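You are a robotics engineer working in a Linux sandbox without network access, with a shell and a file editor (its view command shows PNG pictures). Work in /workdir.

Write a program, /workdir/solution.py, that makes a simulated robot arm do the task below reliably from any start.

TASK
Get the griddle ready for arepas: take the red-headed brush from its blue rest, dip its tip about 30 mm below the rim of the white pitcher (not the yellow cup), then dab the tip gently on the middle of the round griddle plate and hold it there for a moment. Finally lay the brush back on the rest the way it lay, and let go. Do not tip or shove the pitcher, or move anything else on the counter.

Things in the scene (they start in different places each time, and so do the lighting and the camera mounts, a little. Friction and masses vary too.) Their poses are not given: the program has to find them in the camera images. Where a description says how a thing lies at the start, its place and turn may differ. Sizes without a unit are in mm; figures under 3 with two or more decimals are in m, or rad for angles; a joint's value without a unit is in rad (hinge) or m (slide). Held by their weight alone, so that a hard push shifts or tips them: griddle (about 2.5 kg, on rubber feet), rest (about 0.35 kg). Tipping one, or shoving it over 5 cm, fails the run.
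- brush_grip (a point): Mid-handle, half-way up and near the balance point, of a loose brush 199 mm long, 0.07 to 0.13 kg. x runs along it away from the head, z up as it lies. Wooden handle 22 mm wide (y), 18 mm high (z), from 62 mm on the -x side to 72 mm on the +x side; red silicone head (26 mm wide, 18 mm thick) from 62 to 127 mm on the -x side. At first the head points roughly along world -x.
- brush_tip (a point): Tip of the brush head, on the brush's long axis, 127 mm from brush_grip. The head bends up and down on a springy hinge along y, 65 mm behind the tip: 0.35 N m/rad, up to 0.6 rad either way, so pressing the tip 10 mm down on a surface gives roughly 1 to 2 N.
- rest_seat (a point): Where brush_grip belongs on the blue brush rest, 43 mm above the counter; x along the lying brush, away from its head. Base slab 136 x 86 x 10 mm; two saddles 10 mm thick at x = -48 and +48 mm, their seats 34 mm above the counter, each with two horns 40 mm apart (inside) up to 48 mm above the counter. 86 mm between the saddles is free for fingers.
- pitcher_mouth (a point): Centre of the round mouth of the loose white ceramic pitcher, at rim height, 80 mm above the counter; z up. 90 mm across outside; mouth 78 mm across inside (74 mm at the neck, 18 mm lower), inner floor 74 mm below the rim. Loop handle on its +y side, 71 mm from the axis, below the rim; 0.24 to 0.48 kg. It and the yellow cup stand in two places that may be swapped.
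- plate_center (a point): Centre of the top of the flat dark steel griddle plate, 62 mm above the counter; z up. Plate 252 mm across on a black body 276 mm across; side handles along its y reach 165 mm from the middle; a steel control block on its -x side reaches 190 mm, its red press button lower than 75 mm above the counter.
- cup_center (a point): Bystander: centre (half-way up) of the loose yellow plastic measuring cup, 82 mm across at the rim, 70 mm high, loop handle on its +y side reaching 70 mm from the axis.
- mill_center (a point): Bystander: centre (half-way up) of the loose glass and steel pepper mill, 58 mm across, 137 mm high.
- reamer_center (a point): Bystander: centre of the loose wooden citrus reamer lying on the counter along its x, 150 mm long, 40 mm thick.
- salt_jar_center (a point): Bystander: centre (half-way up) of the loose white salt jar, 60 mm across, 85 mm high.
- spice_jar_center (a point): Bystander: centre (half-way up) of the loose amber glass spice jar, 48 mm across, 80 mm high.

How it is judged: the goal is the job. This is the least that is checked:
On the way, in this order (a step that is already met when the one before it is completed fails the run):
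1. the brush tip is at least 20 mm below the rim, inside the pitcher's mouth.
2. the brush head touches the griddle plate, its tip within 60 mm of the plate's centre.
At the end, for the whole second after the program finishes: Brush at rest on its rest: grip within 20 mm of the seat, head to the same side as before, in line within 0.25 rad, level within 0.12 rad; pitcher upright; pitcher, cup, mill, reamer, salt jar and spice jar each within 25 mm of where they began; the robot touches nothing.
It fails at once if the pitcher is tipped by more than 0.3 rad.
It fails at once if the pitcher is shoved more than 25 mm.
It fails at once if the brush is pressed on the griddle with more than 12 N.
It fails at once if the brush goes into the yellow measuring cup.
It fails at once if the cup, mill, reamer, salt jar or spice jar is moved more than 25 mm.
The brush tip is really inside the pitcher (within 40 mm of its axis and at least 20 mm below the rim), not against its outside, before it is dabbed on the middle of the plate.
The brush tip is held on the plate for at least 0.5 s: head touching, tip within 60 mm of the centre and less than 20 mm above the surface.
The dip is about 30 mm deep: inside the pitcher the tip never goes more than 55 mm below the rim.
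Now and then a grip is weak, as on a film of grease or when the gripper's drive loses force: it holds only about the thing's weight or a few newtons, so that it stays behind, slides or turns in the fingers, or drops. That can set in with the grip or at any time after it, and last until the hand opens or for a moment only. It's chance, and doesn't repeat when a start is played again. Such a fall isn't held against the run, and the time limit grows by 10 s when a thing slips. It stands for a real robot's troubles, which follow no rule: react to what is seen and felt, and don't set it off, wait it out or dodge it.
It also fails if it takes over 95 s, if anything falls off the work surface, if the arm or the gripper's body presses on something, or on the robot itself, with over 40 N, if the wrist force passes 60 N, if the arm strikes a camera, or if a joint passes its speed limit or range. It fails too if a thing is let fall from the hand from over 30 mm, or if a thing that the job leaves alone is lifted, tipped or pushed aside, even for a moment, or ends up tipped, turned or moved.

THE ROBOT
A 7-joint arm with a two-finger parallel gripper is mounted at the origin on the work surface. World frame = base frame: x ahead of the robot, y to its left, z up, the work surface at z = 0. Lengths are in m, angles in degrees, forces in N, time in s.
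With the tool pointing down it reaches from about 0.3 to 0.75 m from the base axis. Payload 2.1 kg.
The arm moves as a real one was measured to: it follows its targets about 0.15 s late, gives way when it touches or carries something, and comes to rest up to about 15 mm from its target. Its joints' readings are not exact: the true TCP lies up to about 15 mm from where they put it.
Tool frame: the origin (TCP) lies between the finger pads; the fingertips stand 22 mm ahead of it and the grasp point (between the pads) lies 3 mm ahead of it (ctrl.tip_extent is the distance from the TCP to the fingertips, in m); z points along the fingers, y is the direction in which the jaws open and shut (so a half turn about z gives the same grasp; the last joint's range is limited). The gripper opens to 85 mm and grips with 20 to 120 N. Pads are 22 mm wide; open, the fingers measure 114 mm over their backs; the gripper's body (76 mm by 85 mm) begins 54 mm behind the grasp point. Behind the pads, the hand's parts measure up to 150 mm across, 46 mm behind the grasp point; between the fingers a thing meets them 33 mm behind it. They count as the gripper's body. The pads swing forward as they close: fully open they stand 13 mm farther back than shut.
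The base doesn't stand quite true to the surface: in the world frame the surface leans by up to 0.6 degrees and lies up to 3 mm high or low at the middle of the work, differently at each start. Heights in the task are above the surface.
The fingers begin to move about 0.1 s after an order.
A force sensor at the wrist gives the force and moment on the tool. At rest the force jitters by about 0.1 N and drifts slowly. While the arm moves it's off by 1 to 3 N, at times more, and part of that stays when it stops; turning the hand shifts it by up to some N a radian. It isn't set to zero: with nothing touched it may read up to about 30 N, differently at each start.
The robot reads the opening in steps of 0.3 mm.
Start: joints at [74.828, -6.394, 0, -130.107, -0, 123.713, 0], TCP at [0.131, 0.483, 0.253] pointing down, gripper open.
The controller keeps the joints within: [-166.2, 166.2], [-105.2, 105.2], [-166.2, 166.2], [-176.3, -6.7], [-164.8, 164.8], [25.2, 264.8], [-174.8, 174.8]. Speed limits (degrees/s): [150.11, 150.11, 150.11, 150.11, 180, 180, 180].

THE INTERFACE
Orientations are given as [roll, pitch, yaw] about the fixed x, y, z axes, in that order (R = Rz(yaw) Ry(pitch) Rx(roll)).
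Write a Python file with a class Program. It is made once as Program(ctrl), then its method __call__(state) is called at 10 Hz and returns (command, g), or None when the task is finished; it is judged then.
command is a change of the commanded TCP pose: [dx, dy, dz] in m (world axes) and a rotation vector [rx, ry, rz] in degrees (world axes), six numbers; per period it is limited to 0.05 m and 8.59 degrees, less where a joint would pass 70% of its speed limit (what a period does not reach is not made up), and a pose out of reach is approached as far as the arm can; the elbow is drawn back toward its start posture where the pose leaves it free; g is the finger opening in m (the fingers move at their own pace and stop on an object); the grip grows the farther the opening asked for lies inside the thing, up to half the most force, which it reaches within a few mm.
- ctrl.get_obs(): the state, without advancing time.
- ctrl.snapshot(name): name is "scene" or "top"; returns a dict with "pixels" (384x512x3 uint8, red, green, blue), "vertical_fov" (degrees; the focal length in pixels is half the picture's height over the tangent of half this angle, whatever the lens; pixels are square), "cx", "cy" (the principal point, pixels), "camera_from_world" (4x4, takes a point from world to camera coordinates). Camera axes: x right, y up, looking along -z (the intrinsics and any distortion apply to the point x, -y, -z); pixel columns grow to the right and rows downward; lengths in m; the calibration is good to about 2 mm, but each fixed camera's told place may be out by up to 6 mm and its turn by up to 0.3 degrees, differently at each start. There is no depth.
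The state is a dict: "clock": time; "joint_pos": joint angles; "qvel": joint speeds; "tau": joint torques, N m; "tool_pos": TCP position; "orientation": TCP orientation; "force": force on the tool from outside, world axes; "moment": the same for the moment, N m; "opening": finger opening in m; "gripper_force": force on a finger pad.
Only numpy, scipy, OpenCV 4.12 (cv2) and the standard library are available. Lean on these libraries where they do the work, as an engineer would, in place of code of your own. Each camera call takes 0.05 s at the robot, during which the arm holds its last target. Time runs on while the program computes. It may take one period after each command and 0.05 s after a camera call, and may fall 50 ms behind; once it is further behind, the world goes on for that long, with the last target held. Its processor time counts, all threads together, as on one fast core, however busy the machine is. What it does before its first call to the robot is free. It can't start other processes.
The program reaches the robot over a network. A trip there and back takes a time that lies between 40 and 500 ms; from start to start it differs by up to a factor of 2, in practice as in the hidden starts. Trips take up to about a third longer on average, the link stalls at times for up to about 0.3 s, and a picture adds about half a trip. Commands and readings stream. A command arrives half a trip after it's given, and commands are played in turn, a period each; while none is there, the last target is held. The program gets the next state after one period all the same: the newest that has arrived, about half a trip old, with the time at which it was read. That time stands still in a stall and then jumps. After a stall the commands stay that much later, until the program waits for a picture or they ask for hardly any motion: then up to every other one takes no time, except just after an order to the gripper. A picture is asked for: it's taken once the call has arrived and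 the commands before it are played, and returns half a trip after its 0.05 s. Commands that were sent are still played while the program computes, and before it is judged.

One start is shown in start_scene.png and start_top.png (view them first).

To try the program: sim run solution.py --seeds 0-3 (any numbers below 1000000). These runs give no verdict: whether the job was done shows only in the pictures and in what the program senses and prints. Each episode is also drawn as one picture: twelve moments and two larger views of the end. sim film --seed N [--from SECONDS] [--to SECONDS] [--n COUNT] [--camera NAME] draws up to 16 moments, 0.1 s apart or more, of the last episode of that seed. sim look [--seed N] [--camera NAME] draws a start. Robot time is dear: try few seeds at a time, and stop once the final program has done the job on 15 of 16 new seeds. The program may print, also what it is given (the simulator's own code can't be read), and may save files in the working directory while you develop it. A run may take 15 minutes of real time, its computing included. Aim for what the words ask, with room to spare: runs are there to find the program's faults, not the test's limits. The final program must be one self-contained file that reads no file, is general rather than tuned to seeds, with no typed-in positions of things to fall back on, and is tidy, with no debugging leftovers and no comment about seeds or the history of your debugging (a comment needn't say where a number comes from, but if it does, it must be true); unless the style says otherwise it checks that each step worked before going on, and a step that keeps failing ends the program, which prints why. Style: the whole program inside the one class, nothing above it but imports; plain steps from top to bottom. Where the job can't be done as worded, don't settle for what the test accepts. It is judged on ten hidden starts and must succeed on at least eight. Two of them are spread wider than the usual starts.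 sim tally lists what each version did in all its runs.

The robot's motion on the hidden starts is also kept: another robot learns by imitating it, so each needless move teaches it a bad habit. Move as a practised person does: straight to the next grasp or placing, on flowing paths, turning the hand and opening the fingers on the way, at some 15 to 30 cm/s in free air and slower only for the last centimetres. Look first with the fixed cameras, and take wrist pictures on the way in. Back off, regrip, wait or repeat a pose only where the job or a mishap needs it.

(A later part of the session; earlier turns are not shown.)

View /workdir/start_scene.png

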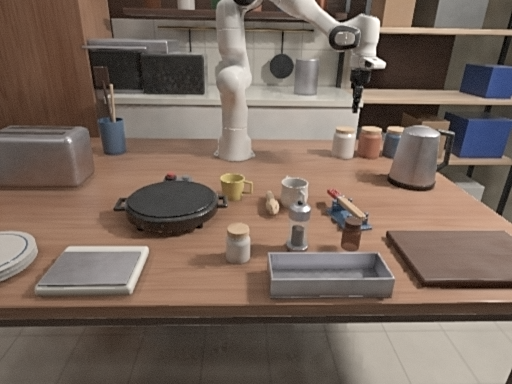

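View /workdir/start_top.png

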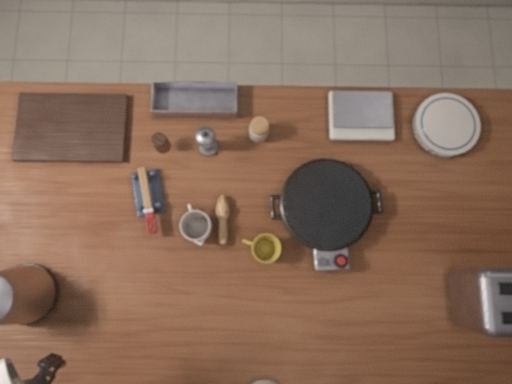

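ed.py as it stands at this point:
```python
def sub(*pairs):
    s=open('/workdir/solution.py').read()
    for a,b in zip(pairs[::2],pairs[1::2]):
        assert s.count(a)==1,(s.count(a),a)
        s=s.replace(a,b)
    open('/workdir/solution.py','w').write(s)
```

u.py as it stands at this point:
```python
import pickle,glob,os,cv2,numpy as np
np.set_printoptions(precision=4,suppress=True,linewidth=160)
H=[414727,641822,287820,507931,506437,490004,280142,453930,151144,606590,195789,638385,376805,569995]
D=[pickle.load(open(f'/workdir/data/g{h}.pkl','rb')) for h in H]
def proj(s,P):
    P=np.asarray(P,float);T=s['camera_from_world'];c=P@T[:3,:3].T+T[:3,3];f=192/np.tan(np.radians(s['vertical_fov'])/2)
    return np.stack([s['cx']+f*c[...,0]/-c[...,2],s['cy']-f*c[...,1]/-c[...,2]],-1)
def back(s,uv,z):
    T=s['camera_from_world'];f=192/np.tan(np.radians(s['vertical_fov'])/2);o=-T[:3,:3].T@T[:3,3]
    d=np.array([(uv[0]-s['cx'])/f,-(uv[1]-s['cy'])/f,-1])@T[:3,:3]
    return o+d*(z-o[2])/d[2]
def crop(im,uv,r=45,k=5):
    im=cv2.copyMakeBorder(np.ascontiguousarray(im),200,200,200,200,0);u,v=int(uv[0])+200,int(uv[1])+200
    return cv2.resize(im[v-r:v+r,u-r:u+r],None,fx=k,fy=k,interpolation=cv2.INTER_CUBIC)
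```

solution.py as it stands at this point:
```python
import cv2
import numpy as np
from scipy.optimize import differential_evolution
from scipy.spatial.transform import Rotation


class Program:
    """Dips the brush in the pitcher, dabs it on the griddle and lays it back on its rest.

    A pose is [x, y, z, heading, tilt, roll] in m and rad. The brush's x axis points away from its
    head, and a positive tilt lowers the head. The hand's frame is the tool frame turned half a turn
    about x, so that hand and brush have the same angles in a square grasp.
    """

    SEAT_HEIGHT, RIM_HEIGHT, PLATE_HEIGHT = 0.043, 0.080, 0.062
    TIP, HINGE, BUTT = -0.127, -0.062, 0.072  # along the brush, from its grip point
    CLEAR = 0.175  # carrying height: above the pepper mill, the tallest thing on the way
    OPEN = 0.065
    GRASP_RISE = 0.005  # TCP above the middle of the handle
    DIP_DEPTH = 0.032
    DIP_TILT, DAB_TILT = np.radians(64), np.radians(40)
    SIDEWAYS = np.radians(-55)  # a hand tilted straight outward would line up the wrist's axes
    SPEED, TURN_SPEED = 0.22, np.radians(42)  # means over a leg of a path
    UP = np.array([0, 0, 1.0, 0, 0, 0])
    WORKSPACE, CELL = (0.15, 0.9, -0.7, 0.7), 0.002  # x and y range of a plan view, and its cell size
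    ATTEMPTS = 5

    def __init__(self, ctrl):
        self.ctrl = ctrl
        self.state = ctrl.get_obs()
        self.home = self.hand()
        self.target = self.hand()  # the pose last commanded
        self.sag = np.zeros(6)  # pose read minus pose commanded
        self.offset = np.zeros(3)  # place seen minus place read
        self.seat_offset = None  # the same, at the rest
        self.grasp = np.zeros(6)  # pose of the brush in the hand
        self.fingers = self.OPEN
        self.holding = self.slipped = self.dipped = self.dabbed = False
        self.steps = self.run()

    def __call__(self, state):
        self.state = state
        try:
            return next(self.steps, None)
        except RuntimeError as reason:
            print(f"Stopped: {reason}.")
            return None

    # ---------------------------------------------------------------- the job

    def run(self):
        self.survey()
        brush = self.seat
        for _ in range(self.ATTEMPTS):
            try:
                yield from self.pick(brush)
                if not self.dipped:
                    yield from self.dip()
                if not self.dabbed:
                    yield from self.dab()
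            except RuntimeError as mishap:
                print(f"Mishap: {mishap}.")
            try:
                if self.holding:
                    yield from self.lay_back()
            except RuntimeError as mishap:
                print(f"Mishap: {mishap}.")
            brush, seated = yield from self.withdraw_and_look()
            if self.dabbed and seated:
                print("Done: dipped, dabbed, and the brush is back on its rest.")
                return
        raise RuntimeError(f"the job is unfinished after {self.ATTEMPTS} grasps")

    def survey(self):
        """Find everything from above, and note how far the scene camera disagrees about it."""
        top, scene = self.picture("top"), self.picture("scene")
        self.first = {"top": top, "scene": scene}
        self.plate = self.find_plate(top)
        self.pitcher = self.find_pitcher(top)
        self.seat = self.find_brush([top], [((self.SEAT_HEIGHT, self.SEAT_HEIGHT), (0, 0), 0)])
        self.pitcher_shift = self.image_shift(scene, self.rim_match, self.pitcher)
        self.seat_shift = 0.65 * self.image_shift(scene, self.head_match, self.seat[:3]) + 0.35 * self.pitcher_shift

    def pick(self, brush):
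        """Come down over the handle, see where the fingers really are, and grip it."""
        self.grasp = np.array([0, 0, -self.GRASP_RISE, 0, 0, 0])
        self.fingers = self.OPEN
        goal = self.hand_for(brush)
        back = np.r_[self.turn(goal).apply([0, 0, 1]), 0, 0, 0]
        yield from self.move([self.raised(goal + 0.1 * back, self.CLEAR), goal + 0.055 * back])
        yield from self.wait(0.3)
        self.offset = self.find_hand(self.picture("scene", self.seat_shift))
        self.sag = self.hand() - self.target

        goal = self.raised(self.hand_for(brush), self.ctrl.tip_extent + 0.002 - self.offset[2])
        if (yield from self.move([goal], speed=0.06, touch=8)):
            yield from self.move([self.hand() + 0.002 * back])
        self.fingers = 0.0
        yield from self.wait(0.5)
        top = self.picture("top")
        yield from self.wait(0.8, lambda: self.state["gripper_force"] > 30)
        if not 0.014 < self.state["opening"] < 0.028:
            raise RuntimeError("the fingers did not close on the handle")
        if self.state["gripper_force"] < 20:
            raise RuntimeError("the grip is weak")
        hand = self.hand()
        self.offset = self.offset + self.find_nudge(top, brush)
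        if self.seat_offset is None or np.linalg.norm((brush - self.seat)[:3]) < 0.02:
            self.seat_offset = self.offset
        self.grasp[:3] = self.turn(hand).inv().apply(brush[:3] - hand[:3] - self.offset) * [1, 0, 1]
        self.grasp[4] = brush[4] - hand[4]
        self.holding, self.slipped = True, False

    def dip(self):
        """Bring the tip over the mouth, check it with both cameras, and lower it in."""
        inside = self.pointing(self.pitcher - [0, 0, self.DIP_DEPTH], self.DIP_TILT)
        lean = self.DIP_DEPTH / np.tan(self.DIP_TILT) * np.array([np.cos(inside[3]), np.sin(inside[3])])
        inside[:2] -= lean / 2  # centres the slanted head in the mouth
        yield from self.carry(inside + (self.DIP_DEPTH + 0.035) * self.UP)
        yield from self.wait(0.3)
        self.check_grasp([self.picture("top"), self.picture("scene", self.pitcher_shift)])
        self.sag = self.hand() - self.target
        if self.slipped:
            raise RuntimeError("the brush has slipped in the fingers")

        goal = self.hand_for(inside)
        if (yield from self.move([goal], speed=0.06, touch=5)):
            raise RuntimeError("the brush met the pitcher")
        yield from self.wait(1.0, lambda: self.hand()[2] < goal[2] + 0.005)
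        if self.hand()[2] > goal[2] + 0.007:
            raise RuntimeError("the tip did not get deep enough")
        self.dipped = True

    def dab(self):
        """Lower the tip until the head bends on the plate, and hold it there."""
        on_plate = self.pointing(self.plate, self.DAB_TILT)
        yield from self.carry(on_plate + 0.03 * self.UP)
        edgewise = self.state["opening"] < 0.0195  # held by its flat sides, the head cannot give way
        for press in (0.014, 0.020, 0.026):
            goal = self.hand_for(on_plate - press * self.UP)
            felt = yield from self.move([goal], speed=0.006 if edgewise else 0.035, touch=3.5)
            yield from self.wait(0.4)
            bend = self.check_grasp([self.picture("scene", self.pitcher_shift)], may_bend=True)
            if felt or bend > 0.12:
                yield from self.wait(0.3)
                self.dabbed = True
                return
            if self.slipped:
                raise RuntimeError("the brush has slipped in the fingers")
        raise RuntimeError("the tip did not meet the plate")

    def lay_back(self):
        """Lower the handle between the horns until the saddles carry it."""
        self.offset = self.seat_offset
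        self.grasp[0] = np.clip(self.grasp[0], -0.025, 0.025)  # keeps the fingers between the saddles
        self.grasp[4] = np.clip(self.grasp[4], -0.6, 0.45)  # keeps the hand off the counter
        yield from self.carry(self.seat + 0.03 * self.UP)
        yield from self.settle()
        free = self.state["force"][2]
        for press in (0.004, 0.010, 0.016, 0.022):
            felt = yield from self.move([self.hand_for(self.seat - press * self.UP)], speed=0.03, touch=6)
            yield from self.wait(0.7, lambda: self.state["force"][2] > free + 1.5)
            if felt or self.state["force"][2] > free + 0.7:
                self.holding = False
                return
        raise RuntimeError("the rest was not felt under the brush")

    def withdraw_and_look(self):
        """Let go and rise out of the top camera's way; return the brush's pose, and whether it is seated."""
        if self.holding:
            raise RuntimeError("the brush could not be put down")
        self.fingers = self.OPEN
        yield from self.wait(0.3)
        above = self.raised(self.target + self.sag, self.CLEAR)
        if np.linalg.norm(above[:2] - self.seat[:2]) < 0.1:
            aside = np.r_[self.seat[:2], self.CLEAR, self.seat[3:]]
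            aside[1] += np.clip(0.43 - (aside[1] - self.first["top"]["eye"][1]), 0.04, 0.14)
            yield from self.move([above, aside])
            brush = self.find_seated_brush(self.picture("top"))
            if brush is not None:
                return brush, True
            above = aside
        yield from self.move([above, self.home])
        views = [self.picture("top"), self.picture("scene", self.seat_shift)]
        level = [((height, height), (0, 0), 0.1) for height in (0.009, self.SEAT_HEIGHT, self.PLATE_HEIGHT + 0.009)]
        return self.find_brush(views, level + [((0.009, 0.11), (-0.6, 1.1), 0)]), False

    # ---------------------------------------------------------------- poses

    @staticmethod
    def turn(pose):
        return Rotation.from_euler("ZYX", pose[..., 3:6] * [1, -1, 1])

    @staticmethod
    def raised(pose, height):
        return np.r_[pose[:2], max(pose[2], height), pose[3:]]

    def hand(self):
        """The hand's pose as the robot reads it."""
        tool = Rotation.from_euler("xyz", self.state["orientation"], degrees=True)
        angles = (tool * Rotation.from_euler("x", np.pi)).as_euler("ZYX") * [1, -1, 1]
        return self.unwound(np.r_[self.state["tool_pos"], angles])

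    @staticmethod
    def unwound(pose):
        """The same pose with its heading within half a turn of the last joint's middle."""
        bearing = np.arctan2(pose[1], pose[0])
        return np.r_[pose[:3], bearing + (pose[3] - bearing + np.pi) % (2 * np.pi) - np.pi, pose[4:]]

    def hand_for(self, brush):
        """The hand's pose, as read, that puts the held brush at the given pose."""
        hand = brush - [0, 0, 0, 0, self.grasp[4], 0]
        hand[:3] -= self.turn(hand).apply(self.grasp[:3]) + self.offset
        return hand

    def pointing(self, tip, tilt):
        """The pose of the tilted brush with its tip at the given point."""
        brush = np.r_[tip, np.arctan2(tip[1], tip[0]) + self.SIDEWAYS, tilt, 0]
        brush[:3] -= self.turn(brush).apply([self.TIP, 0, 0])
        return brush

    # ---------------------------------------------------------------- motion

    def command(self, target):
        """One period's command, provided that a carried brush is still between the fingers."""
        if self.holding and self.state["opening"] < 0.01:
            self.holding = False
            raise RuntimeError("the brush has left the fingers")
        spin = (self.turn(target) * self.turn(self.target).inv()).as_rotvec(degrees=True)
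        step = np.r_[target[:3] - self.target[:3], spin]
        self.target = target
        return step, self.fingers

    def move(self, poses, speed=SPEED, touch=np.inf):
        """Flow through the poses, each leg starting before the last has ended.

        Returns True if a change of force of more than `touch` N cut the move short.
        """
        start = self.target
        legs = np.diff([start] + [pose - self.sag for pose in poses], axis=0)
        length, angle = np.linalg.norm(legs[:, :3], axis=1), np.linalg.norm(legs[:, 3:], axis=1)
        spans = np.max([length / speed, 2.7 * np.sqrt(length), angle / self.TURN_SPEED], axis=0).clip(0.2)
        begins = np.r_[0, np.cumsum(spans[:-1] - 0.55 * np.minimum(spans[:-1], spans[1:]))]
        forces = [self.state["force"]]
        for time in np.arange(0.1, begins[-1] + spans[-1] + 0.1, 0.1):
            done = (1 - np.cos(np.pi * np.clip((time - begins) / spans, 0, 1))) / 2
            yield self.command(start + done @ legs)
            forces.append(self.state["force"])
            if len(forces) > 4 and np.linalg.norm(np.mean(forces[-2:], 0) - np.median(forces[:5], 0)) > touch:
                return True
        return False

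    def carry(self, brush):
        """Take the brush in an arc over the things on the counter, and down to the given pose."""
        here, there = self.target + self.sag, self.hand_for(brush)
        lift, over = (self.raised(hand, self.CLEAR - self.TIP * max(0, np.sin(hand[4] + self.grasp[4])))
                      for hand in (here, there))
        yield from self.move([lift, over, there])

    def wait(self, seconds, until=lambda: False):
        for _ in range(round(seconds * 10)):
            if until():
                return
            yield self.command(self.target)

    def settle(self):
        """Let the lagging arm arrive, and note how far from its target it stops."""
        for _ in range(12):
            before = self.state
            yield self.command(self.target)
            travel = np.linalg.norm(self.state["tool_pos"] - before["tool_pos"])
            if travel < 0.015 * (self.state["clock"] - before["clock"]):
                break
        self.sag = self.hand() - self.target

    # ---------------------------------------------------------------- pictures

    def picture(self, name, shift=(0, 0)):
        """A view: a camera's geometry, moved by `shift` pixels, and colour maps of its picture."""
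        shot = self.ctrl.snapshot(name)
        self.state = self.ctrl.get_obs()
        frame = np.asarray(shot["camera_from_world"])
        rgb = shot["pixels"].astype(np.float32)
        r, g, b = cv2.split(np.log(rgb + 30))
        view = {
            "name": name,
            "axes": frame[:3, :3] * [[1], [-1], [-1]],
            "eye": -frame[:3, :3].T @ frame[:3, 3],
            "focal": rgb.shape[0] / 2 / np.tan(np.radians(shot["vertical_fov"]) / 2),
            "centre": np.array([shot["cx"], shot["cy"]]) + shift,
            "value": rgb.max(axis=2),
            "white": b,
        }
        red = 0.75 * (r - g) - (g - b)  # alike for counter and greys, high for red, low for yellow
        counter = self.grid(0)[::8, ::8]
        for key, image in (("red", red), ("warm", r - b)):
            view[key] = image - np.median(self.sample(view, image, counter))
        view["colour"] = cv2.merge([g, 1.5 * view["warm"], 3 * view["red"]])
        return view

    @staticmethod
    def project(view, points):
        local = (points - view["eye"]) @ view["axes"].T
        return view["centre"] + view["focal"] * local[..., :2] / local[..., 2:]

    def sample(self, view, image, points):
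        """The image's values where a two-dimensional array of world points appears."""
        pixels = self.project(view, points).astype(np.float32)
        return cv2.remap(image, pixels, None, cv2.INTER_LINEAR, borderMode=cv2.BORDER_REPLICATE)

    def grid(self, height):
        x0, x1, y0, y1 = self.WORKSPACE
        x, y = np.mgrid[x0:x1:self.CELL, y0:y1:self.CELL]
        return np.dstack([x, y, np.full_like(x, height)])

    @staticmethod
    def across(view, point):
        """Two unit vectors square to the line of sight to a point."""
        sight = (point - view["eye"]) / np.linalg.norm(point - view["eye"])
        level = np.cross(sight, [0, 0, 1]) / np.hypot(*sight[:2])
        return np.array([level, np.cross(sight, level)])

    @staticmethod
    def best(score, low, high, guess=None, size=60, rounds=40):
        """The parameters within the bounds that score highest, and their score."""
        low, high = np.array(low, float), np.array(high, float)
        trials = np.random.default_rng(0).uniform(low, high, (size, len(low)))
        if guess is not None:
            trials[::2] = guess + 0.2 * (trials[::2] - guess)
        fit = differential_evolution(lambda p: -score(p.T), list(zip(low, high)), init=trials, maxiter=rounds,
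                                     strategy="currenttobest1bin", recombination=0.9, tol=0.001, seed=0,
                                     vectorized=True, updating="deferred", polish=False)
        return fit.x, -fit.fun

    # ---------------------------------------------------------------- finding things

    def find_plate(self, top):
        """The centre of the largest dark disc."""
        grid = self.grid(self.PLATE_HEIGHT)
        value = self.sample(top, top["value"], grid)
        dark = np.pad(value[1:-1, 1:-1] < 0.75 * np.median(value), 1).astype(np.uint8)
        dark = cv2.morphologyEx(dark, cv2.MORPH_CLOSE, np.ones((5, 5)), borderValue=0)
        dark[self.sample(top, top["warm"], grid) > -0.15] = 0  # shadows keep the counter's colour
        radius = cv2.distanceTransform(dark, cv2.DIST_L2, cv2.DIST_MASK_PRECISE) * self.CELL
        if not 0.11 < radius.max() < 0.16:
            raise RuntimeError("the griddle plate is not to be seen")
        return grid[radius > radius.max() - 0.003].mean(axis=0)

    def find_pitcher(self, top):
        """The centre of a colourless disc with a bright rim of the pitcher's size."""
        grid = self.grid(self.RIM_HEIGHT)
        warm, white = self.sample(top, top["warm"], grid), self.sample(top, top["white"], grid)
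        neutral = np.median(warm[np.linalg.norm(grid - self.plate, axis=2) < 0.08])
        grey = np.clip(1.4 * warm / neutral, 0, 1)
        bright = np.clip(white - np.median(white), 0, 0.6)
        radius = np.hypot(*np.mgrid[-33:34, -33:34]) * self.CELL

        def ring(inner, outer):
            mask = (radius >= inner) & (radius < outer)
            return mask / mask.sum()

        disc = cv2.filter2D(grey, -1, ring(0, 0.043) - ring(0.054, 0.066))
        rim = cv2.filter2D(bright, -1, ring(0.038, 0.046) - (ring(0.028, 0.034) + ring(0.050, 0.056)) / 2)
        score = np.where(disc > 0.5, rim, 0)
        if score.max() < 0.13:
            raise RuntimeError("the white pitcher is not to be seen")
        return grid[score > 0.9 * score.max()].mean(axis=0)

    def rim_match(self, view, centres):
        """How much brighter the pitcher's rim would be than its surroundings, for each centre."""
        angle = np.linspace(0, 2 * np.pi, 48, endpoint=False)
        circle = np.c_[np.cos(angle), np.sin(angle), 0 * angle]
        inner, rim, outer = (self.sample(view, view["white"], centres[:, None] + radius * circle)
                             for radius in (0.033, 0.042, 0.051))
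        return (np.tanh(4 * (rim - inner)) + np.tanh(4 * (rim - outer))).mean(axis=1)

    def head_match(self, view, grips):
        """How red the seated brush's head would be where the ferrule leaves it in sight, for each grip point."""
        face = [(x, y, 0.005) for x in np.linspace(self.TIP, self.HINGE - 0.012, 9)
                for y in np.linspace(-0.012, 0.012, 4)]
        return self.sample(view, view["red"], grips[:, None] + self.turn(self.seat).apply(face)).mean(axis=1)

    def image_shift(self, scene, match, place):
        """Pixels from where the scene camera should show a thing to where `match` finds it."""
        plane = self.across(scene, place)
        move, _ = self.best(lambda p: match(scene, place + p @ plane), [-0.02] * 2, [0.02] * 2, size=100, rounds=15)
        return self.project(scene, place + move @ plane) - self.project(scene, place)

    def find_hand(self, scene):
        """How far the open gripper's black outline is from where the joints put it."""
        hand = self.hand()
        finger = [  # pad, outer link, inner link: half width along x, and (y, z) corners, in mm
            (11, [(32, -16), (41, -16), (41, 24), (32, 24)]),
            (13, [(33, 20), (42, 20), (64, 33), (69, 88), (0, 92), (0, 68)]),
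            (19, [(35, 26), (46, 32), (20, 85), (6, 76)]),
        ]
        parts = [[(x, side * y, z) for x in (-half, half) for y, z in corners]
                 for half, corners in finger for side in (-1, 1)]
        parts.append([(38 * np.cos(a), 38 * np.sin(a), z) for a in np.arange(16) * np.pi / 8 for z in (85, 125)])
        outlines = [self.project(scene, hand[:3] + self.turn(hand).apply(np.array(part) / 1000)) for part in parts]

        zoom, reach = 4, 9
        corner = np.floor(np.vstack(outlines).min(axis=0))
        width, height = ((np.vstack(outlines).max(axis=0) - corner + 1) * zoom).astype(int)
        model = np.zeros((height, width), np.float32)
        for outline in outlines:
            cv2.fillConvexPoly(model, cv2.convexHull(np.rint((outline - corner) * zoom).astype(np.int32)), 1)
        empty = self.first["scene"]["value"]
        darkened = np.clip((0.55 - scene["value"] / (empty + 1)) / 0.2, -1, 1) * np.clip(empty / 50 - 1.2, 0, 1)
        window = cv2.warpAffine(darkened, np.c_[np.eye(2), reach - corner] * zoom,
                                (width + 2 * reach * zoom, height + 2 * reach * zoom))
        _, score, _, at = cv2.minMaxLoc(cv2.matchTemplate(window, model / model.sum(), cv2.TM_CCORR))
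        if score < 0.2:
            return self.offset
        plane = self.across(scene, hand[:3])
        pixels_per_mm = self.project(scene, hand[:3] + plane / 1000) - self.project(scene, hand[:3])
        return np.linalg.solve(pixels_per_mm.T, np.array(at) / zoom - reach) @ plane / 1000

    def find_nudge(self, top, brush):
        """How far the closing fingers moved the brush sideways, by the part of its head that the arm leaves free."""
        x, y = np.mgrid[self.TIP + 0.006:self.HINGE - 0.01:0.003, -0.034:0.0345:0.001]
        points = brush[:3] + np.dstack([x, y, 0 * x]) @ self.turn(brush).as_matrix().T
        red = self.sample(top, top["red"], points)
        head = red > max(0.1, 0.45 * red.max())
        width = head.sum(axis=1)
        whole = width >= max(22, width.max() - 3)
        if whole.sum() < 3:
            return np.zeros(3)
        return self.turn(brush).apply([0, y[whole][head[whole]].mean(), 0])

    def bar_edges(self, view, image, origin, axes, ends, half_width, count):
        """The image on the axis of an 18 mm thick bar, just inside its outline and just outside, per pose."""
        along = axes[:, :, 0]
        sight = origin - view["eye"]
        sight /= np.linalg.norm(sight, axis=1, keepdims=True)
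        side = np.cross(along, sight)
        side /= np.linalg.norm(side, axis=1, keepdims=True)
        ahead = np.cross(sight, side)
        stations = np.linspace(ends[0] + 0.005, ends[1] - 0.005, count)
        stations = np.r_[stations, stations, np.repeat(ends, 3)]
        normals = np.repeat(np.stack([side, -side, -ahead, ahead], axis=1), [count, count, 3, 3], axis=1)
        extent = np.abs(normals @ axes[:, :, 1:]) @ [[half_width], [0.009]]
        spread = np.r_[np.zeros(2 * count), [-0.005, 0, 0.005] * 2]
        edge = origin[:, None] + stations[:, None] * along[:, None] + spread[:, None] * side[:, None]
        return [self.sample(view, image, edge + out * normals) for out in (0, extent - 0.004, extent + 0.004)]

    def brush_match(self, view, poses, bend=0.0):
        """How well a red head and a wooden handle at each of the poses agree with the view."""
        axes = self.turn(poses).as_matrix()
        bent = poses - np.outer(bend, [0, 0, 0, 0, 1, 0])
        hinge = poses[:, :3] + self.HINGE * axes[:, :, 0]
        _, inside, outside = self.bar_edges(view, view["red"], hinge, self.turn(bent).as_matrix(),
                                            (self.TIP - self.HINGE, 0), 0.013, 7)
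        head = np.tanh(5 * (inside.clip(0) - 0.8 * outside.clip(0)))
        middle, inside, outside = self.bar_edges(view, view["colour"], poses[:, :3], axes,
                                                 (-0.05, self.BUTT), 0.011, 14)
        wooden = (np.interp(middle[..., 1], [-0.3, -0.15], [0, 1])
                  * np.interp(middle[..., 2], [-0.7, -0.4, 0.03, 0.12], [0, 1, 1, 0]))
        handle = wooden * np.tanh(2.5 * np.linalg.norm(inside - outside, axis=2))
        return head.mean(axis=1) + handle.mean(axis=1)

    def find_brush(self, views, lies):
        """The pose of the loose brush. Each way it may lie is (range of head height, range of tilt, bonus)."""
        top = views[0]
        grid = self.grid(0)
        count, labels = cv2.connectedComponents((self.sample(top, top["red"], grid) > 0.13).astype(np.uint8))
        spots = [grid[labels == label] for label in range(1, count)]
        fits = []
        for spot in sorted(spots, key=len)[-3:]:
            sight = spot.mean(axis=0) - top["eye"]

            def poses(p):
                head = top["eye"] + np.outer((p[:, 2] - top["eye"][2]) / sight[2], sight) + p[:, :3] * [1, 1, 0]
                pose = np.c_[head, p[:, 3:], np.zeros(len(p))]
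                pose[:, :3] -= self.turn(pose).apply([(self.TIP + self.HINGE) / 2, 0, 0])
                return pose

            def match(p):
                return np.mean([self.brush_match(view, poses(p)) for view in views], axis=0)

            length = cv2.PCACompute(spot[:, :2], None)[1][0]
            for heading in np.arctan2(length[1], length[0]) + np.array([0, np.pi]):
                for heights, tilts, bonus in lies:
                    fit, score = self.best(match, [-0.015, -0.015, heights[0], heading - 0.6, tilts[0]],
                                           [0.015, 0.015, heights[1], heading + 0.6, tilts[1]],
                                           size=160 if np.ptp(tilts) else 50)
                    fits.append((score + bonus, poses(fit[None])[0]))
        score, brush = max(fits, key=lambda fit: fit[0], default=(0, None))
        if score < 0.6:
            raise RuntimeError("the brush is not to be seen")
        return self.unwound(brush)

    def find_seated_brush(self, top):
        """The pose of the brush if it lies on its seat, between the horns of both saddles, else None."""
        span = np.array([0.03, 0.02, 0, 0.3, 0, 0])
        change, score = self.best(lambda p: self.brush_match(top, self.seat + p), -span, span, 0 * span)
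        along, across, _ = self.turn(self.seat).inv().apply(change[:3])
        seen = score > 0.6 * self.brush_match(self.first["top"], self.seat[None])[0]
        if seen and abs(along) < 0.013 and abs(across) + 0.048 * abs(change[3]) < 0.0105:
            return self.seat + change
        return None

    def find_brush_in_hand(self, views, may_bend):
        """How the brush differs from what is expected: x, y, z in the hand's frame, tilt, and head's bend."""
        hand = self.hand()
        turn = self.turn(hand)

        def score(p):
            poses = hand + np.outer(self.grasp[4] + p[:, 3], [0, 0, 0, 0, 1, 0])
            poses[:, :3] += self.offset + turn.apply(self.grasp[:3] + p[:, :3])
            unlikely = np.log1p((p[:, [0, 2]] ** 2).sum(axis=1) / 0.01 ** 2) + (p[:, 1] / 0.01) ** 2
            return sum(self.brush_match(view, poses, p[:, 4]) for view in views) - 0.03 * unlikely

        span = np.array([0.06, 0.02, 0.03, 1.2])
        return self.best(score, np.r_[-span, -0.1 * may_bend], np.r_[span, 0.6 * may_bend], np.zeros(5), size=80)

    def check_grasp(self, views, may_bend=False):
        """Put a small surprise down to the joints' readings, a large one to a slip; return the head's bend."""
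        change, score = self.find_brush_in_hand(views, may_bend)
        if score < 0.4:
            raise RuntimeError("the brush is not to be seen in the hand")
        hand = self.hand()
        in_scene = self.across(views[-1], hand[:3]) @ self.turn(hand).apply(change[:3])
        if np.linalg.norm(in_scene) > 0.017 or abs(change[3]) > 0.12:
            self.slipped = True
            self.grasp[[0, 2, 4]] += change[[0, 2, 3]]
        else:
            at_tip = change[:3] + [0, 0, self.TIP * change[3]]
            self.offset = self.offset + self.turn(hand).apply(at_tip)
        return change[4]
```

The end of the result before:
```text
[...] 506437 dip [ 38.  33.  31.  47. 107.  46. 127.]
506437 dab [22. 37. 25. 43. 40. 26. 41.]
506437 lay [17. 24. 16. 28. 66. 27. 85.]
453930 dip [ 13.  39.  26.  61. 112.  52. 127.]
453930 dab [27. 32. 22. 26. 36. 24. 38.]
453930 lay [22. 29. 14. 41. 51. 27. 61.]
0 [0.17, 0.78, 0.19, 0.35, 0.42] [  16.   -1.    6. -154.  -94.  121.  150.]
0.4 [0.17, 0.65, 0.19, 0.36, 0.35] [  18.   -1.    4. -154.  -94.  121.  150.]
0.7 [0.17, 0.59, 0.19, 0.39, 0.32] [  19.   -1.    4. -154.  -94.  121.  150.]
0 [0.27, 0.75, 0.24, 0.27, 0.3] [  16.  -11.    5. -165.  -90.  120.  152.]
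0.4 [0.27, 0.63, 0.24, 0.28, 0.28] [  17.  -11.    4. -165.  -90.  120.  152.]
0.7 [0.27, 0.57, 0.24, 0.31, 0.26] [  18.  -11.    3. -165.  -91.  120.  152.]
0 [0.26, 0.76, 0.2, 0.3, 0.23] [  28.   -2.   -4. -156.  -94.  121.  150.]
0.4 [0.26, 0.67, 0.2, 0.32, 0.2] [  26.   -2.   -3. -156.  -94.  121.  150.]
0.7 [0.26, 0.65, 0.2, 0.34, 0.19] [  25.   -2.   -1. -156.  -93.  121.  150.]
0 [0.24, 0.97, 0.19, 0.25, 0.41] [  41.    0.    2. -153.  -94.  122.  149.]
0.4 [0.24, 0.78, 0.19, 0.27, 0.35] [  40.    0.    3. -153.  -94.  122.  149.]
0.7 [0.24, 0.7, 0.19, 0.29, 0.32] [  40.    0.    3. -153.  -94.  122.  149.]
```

```bash
cd /workdir; python3 - <<'E'
from ed import sub
sub('''            done = (1 - np.cos(np.pi * np.clip((time - begins) / spans, 0, 1))) / 2
            yield self.command(start + done @ legs)
''','''            done = (1 - np.cos(np.pi * np.clip((time - begins) / spans, 0, 1))) / 2
            yield self.command(start + done @ legs + (done * (1 - done)) @ leads)
''','''        forces = [self.state["force"]]
''','''        # Turning mostly while the hand is upright spares the wrist a fast swing.
        leads = legs * np.outer(np.sign(legs[:, 4]), [0, 0, 0, 0.7, -0.7, 0])
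        forces = [self.state["force"]]
''','np.radians(42)','np.radians(39)')
E
cat > mk.sh <<'E'
# name tag step length opening
cat solution.py wrap.py > $1.py
cat >> $1.py <<X
    def fault(s,out):
        if s.tag=='$2' and s.n>=$3 and s.fired<$4 or 0<s.fired<$4:
            s.fired+=1;return out[0],$5
        return out
X
E
sh mk.sh fa dip 6 3 0.03; sh mk.sh fb dip 18 3 0.03; sh mk.sh fc dab 26 3 0.03; sh mk.sh fd dip 35 1 0.0225
(sim run fa.py --seeds 7; sim run fb.py --seeds 9; sim run fc.py --seeds 10; sim run fd.py --seeds 12) | tee o.txt
```

```text
seed 7: ran (43.97 s, 2.06 s of it while the program computed)
  peaks (forces smoothed over 0.04 s; joint_speed as a share of its limit): {'wrist_N': 8.16, 'joint_speed': 0.57}
  printed:
    seat [0.589 0.381 0.491] pit [0.47  0.072] plate [ 0.503 -0.213] [ 0.8 -0.7] [ 1.7 -1. ]
    6.2 picked off [-3  7  4] grasp [ 1  0 -6  0  3  0] miss [-3  5  0  5  0  5] 0.021696
    Mishap: the brush has left the fingers.
    12.9 brush-seat [ 15 -14   9] [-30  -2   0] False
    19.7 picked off [-3  8  4] grasp [ 1  0 -5  0  4  0] miss [-4  7  0  8  0 13] 0.017289
       inhand [-3 -7 -1  1  0] 1.87
    25.5 dipped tip [-10   4 -30]
       inhand [ -2   1   0 -26 142] 1.2
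    34.5 dabbed tip [0 0 4]
    40.3 laid [ -3  -3   8 -18   0   3] dF [ 0.5 -0.8  3.9]
    42.5 brush-seat [2 1 0] [5 0 0] True
    Done: dipped, dabbed, and the brush is back on its rest.
    id 453930 qmin [ -13.  -15.  -20. -149.  -93.  116.   -1.] qmax [ 75.  45.  16. -72.   6. 147. 147.] gf 0
seed 7 drawn, picture: /workdir/pics/film_27_7.png
1 run
seed 9: stopped at 23.26 s: the force at the wrist passed 60 N (23.26 s, 2.12 s of it while the program computed)
  peaks (forces smoothed over 0.04 s; joint_speed as a share of its limit): {'wrist_N': 60.46, 'joint_speed': 0.49}
  printed:
    seat [ 0.519  0.383 -0.201] pit [0.63  0.158] plate [ 0.507 -0.348] [-1.1 -0.6] [ 0.  -0.3]
    6.9 picked off [0 5 3] grasp [ 0  0 -6  0  9  0] miss [ 0  2  0 -5  0  3] 0.021357
    Mishap: the brush has left the fingers.
    14.6 brush-seat [ 211 -211  -34] [-1547     0     0] False
seed 9 drawn, picture: /workdir/pics/film_28_9.png
1 run
seed 10: ran (61.2 s, 4.56 s of it while the program computed)
  peaks (forces smoothed over 0.04 s; joint_speed as a share of its limit): {'wrist_N': 13.75, 'joint_speed': 0.58}
  printed:
    seat [ 0.571  0.329 -0.379] pit [0.528 0.172] plate [ 0.532 -0.256] [ 1.4 -0.4] [1.9 0. ]
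    6.9 picked off [0 3 2] grasp [ 1  0 -6  0  7  0] miss [ 0  1  0 -4  0  1] 0.021357
       inhand [-6 -2  1 -9  0] 1.62
    11.9 dipped tip [-11   2 -28]
    Mishap: the brush has left the fingers.
    21.0 brush-seat [ 135 -819  -34] [-1118     0     0] False
    Mishap: the grip is weak.
    37.5 brush-seat [ 147 -815  -34] [-1108     0     0] False
    47.1 picked off [ 3  6 -2] grasp [ -1   0 -24   0  -1   0] miss [ 9  1  0 23  0  9] 0.020001
       inhand [ -3   1   1 -23 360] 1.13
    51.8 dabbed tip [-6  4 -9]
    57.4 laid [ 0 -1  6  2  3 -2] dF [-1.   0.3  3. ]
    59.7 brush-seat [-5  1  0] [37  0  0] True
    Done: dipped, dabbed, and the brush is back on its rest.
    id 195789 qmin [ -46.  -57.  -39. -172.  -92.  116.   -4.] qmax [ 75.  37.  32. -88.  24. 148. 142.] gf 0
seed 10 drawn, picture: /workdir/pics/film_29_10.png
1 run
seed 12: ran (25.99 s, 0.58 s of it while the program computed)
  peaks (forces smoothed over 0.04 s; joint_speed as a share of its limit): {'wrist_N': 8.03, 'joint_speed': 0.57}
  printed:
    seat [ 0.569  0.365 -0.011] pit [0.393 0.202] plate [ 0.519 -0.125] [-0.1  2.8] [2.5 3.7]
    6.2 picked off [0 9 0] grasp [ 2  0 -7  0  4  0] miss [ 0  9  0 -2  0  2] 0.021018
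       inhand [   7   -8  -17 -100    0] 1.59
    11.6 dipped tip [ -9  -1 -28]
       inhand [ -39    0   -8 -103  599] 1.14
    16.8 dabbed tip [ -9  23 -25]
    22.2 laid [ -3  -3   6 -16   0   2] dF [-3.2 -1.5 11. ]
    24.5 brush-seat [-10  -1   0] [-11   0   0] True
    Done: dipped, dabbed, and the brush is back on its rest.
    id 376805 qmin [  -2.  -24.  -20. -155.  -91.  120.   -0.] qmax [ 75.  39.  13. -82.   7. 148. 149.] gf 0
seed 12 drawn, picture: /workdir/pics/film_30_12.png
1 run
```

View /workdir/pics/film_28_9.png

View /workdir/pics/film_29_10.png

```bash
cd /workdir; python3 rv.py 453930 376805 195789; python3 - <<'E'
from u import *
log,sh=pickle.load(open('data/r195789.pkl','rb'))
for t,st,c,g,h in log:
    if 27.5<st['clock']<32 or 45<st['clock']<47.8:print(t,round(st['clock'],2),(c[:3]*1000).round(),(st['tool_pos']*1000).round(1),st['force'].round(1),round(st['opening'],3),round(st['gripper_force']))
E
```

View /workdir/pics/z.png

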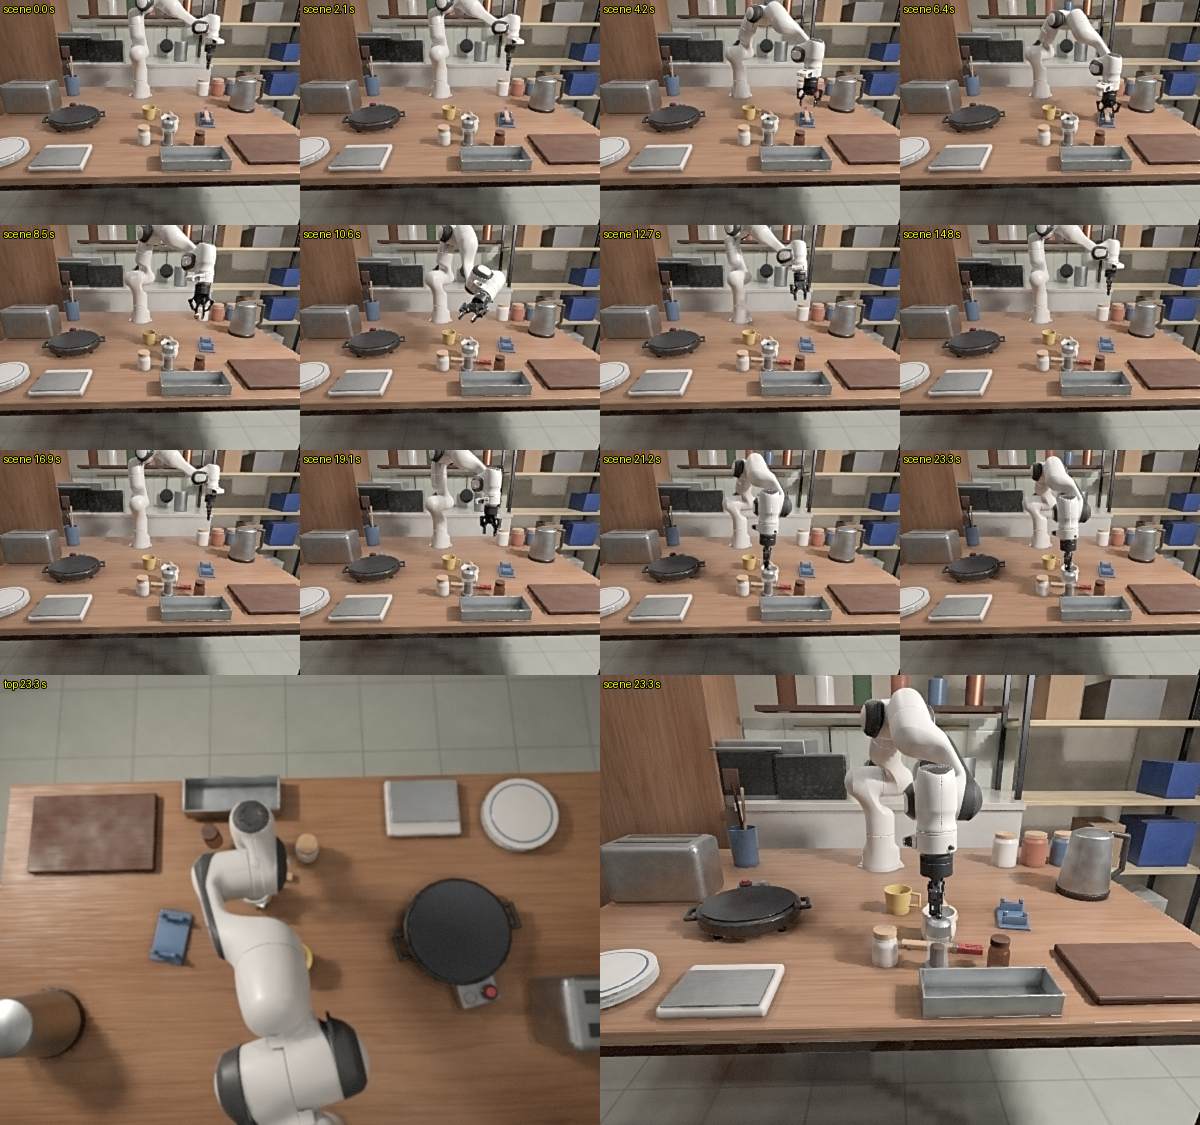

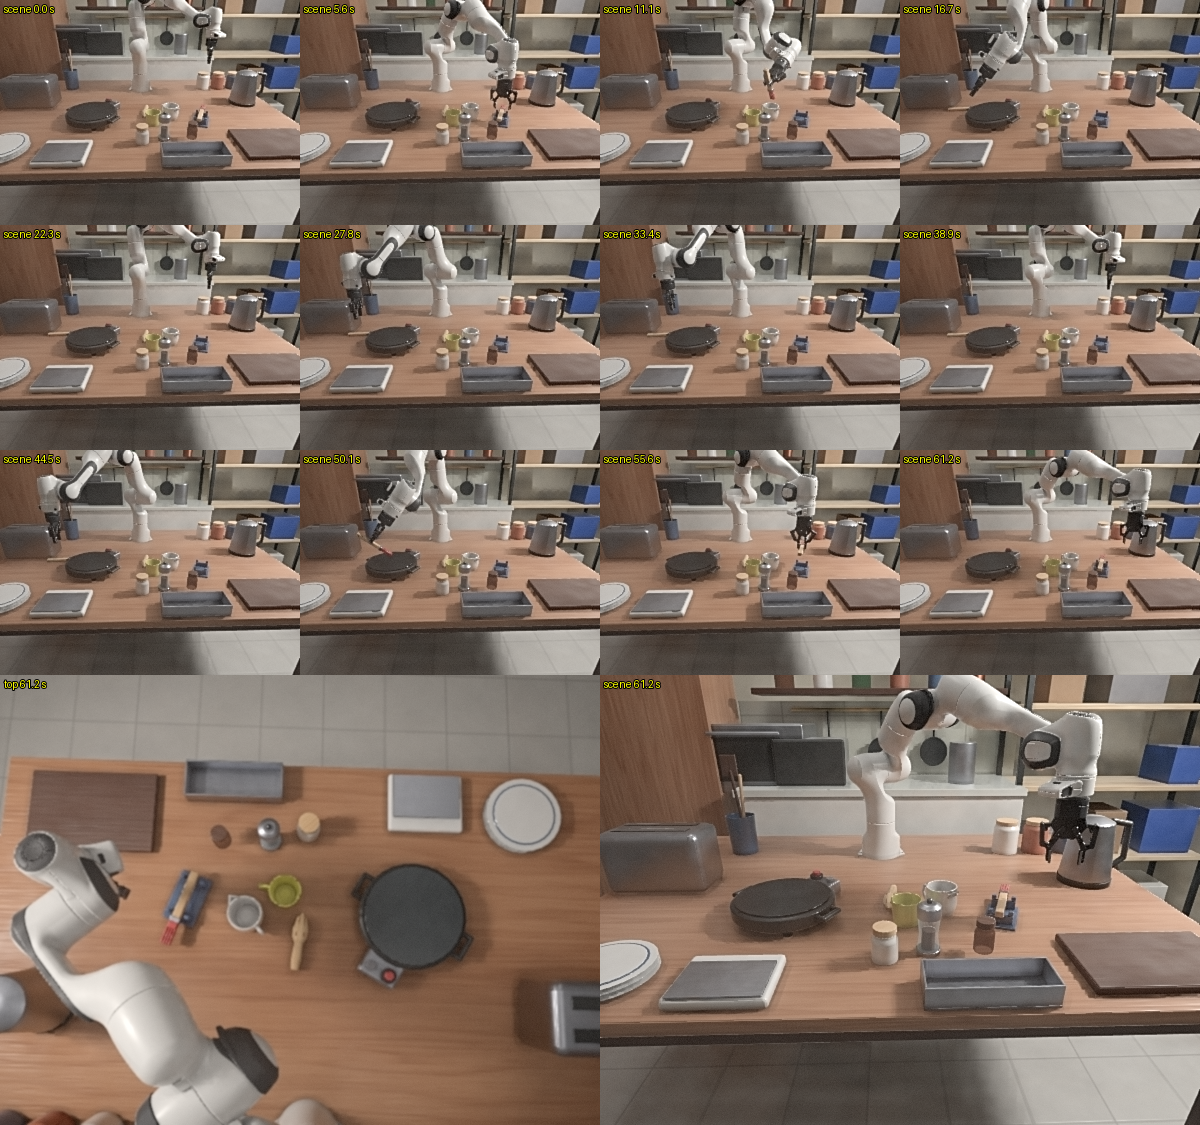

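```text
453930 dip [-3. -7. -1.  1.  0.] 1.87
453930 dab [ -2.   1.   0. -26. 142.] 1.2
376805 dip [   7.   -8.  -17. -100.    0.] 1.59
376805 dab [ -39.    0.   -8. -103.  599.] 1.14
195789 dip [-6. -2.  1. -9.  0.] 1.62
195789 dab [ -3.  -1.   0. -24. 361.] 1.18
pick 27.57 [ 402. -488.   80.] [ 394.1 -478.5  174.2] [2.5 7.9 6.7] 0.065 0
pick 27.67 [ 402. -488.   78.] [ 394.  -481.   161.8] [2.4 7.6 6.5] 0.065 0
pick 27.77 [ 402. -488.   78.] [ 393.4 -481.6  144. ] [2.1 7.6 5.9] 0.065 0
pick 27.87 [ 402. -488.   78.] [ 393.7 -482.5  124. ] [2.8 8.2 5.1] 0.065 0
pick 27.98 [ 402. -488.   78.] [ 394.1 -483.1  101.5] [2.7 8.4 3.9] 0.065 0
pick 28.07 [ 402. -488.   76.] [ 394.3 -483.5   88.4] [2.5 8.3 3.9] 0.065 0
pick 28.71 [ 402. -488.   71.] [ 399.7 -486.7   74.9] [2.7 8.4 4.7] 0.065 0
pick 28.79 [ 402. -488.   63.] [ 399.8 -486.7   75. ] [2.6 8.3 4.7] 0.065 0
pick 28.91 [ 401. -488.   54.] [ 400.1 -486.6   75. ] [2.7 8.2 5. ] 0.065 0
pick 29.0 [ 401. -488.   45.] [ 400.1 -486.5   74.9] [2.8 8.4 5. ] 0.065 0
pick 29.12 [ 401. -488.   37.] [ 400.2 -485.9   74. ] [2.7 7.8 4.6] 0.065 0
pick 29.19 [ 401. -488.   31.] [ 400.  -485.3   72.7] [2.3 8.  5.4] 0.065 0
pick 29.28 [ 401. -488.   28.] [ 399.  -484.3   69. ] [1.8 8.3 5.5] 0.065 0
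pick 29.41 [ 401. -488.   28.] [ 397.4 -482.8   58.8] [3.  8.3 5.6] 0.065 0
pick 29.52 [ 401. -488.   28.] [ 396.5 -481.9   47.9] [3.3 8.6 5.2] 0.065 0
pick 29.62 [ 401. -488.   28.] [ 396.5 -481.8   38.6] [3.2 8.1 4.5] 0.065 0
pick 29.71 [ 401. -488.   28.] [ 398.2 -483.8   36. ] [ 1.5 10.   9.7] 0.065 0
pick 29.81 [ 401. -488.   28.] [ 399.1 -484.1   35.9] [ 2.6 10.2 10.5] 0.065 0
pick 29.92 [ 401. -488.   28.] [ 399.6 -484.1   35.7] [ 2.5 10.6 10.3] 0.061 0
pick 30.01 [ 401. -488.   28.] [ 399.9 -484.2   35.6] [ 2.5 10.9 11.4] 0.048 0
pick 30.57 [ 401. -488.   28.] [ 400.8 -485.4   35.7] [ 2.6 11.2 12.6] 0.022 7
pick 30.65 [ 401. -488.   28.] [ 400.8 -485.4   35.7] [ 2.5 11.2 12.7] 0.022 6
pick 30.75 [ 401. -488.   28.] [ 400.8 -485.4   35.7] [ 2.5 11.2 12.7] 0.022 6
pick 30.87 [ 401. -488.   28.] [ 400.8 -485.4   35.7] [ 2.8 10.8 12.5] 0.022 6
pick 30.96 [ 401. -488.   28.] [ 400.8 -485.4   35.6] [ 2.5 11.5 13.1] 0.022 6
pick 31.07 [ 401. -488.   28.] [ 400.9 -485.4   35.6] [ 2.6 12.  13.5] 0.022 6
pick 31.15 [ 401. -488.   28.] [ 401.1 -485.4   35.5] [ 2.6 12.1 13.5] 0.022 6
look 31.27 [ 401. -488.   28.] [ 401.3 -485.5   35.5] [ 2.4 12.3 13.8] 0.022 6
look 31.35 [ 401. -488.   28.] [ 401.3 -485.5   35.4] [ 2.5 12.4 14.2] 0.022 6
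look 31.43 [ 401. -488.   28.] [ 401.4 -485.6   35.4] [ 2.3 12.5 14.1] 0.022 6
look 31.56 [ 401. -488.   32.] [ 401.5 -485.7   35.3] [ 2.2 12.5 14.1] 0.022 6
look 31.65 [ 401. -488.   42.] [ 401.6 -485.7   35.3] [ 2.3 12.7 14.5] 0.022 6
look 31.73 [ 401. -488.   57.] [ 401.7 -485.8   35.3] [ 2.6 12.6 13.7] 0.032 0
look 31.86 [ 401. -488.   76.] [ 401.9 -486.    35.2] [ 2.6 12.5 14.1] 0.051 0
look 31.92 [ 401. -488.   98.] [ 402.  -486.    35.2] [ 2.7 12.4 14.1] 0.06 0
pick 45.47 [ 413. -489.   66.] [ 410.7 -487.4   71.6] [2.7 8.2 5.1] 0.065 0
pick 45.57 [ 413. -489.   58.] [ 410.8 -487.3   71.6] [2.8 8.3 5.1] 0.065 0
pick 45.68 [ 413. -489.   49.] [ 410.9 -487.2   71.6] [2.5 8.2 5. ] 0.065 0
pick 45.77 [ 413. -489.   40.] [ 411.  -487.1   71.5] [2.6 8.2 5. ] 0.065 0
pick 45.87 [ 414. -489.   33.] [ 411.4 -486.5   71.1] [2.5 8.2 5.2] 0.065 0
pick 45.98 [ 414. -489.   28.] [ 411.2 -485.8   68.6] [2.8 8.4 6.2] 0.065 0
pick 46.06 [ 414. -489.   28.] [ 410.9 -485.5   64.5] [3.  7.7 5.7] 0.065 0
pick 46.17 [ 414. -489.   28.] [ 410.4 -485.2   54.7] [2.9 8.  5. ] 0.065 0
pick 46.26 [ 414. -489.   28.] [ 410.  -484.7   44.6] [2.3 8.1 5. ] 0.065 0
pick 46.38 [ 414. -489.   28.] [ 410.7 -486.4   35.1] [ 2.1  9.4 12.9] 0.065 0
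pick 46.47 [ 414. -489.   28.] [ 411.2 -487.    35. ] [ 2.2 10.2 12.6] 0.065 0
pick 46.58 [ 414. -489.   28.] [ 411.4 -487.3   35. ] [ 2.2 10.1 12.9] 0.061 0
dab 46.68 [ 414. -489.   31.] [ 411.5 -487.5   35. ] [ 2.2 10.3 13.3] 0.047 0
dab 47.22 [ 414. -489.   41.] [ 412.2 -488.3   35.3] [ 1.  11.2 16.3] 0.02 59
dab 47.31 [ 414. -489.   56.] [ 412.2 -488.3   35.3] [ 0.9 11.1 16.3] 0.02 59
dab 47.41 [ 414. -489.   75.] [ 412.2 -488.3   35.3] [ 0.8 11.3 16.3] 0.02 59
dab 47.52 [ 414. -489.   97.] [ 412.3 -488.3   35.3] [ 1.2 10.6 14.2] 0.02 59
dab 47.62 [ 417. -485.  122.] [ 412.4 -488.5   35.5] [2.  9.3 7.7] 0.02 59
dab 47.73 [ 424. -477.  147.] [ 413.1 -489.3   36.5] [2.1 8.6 3.1] 0.02 58
```

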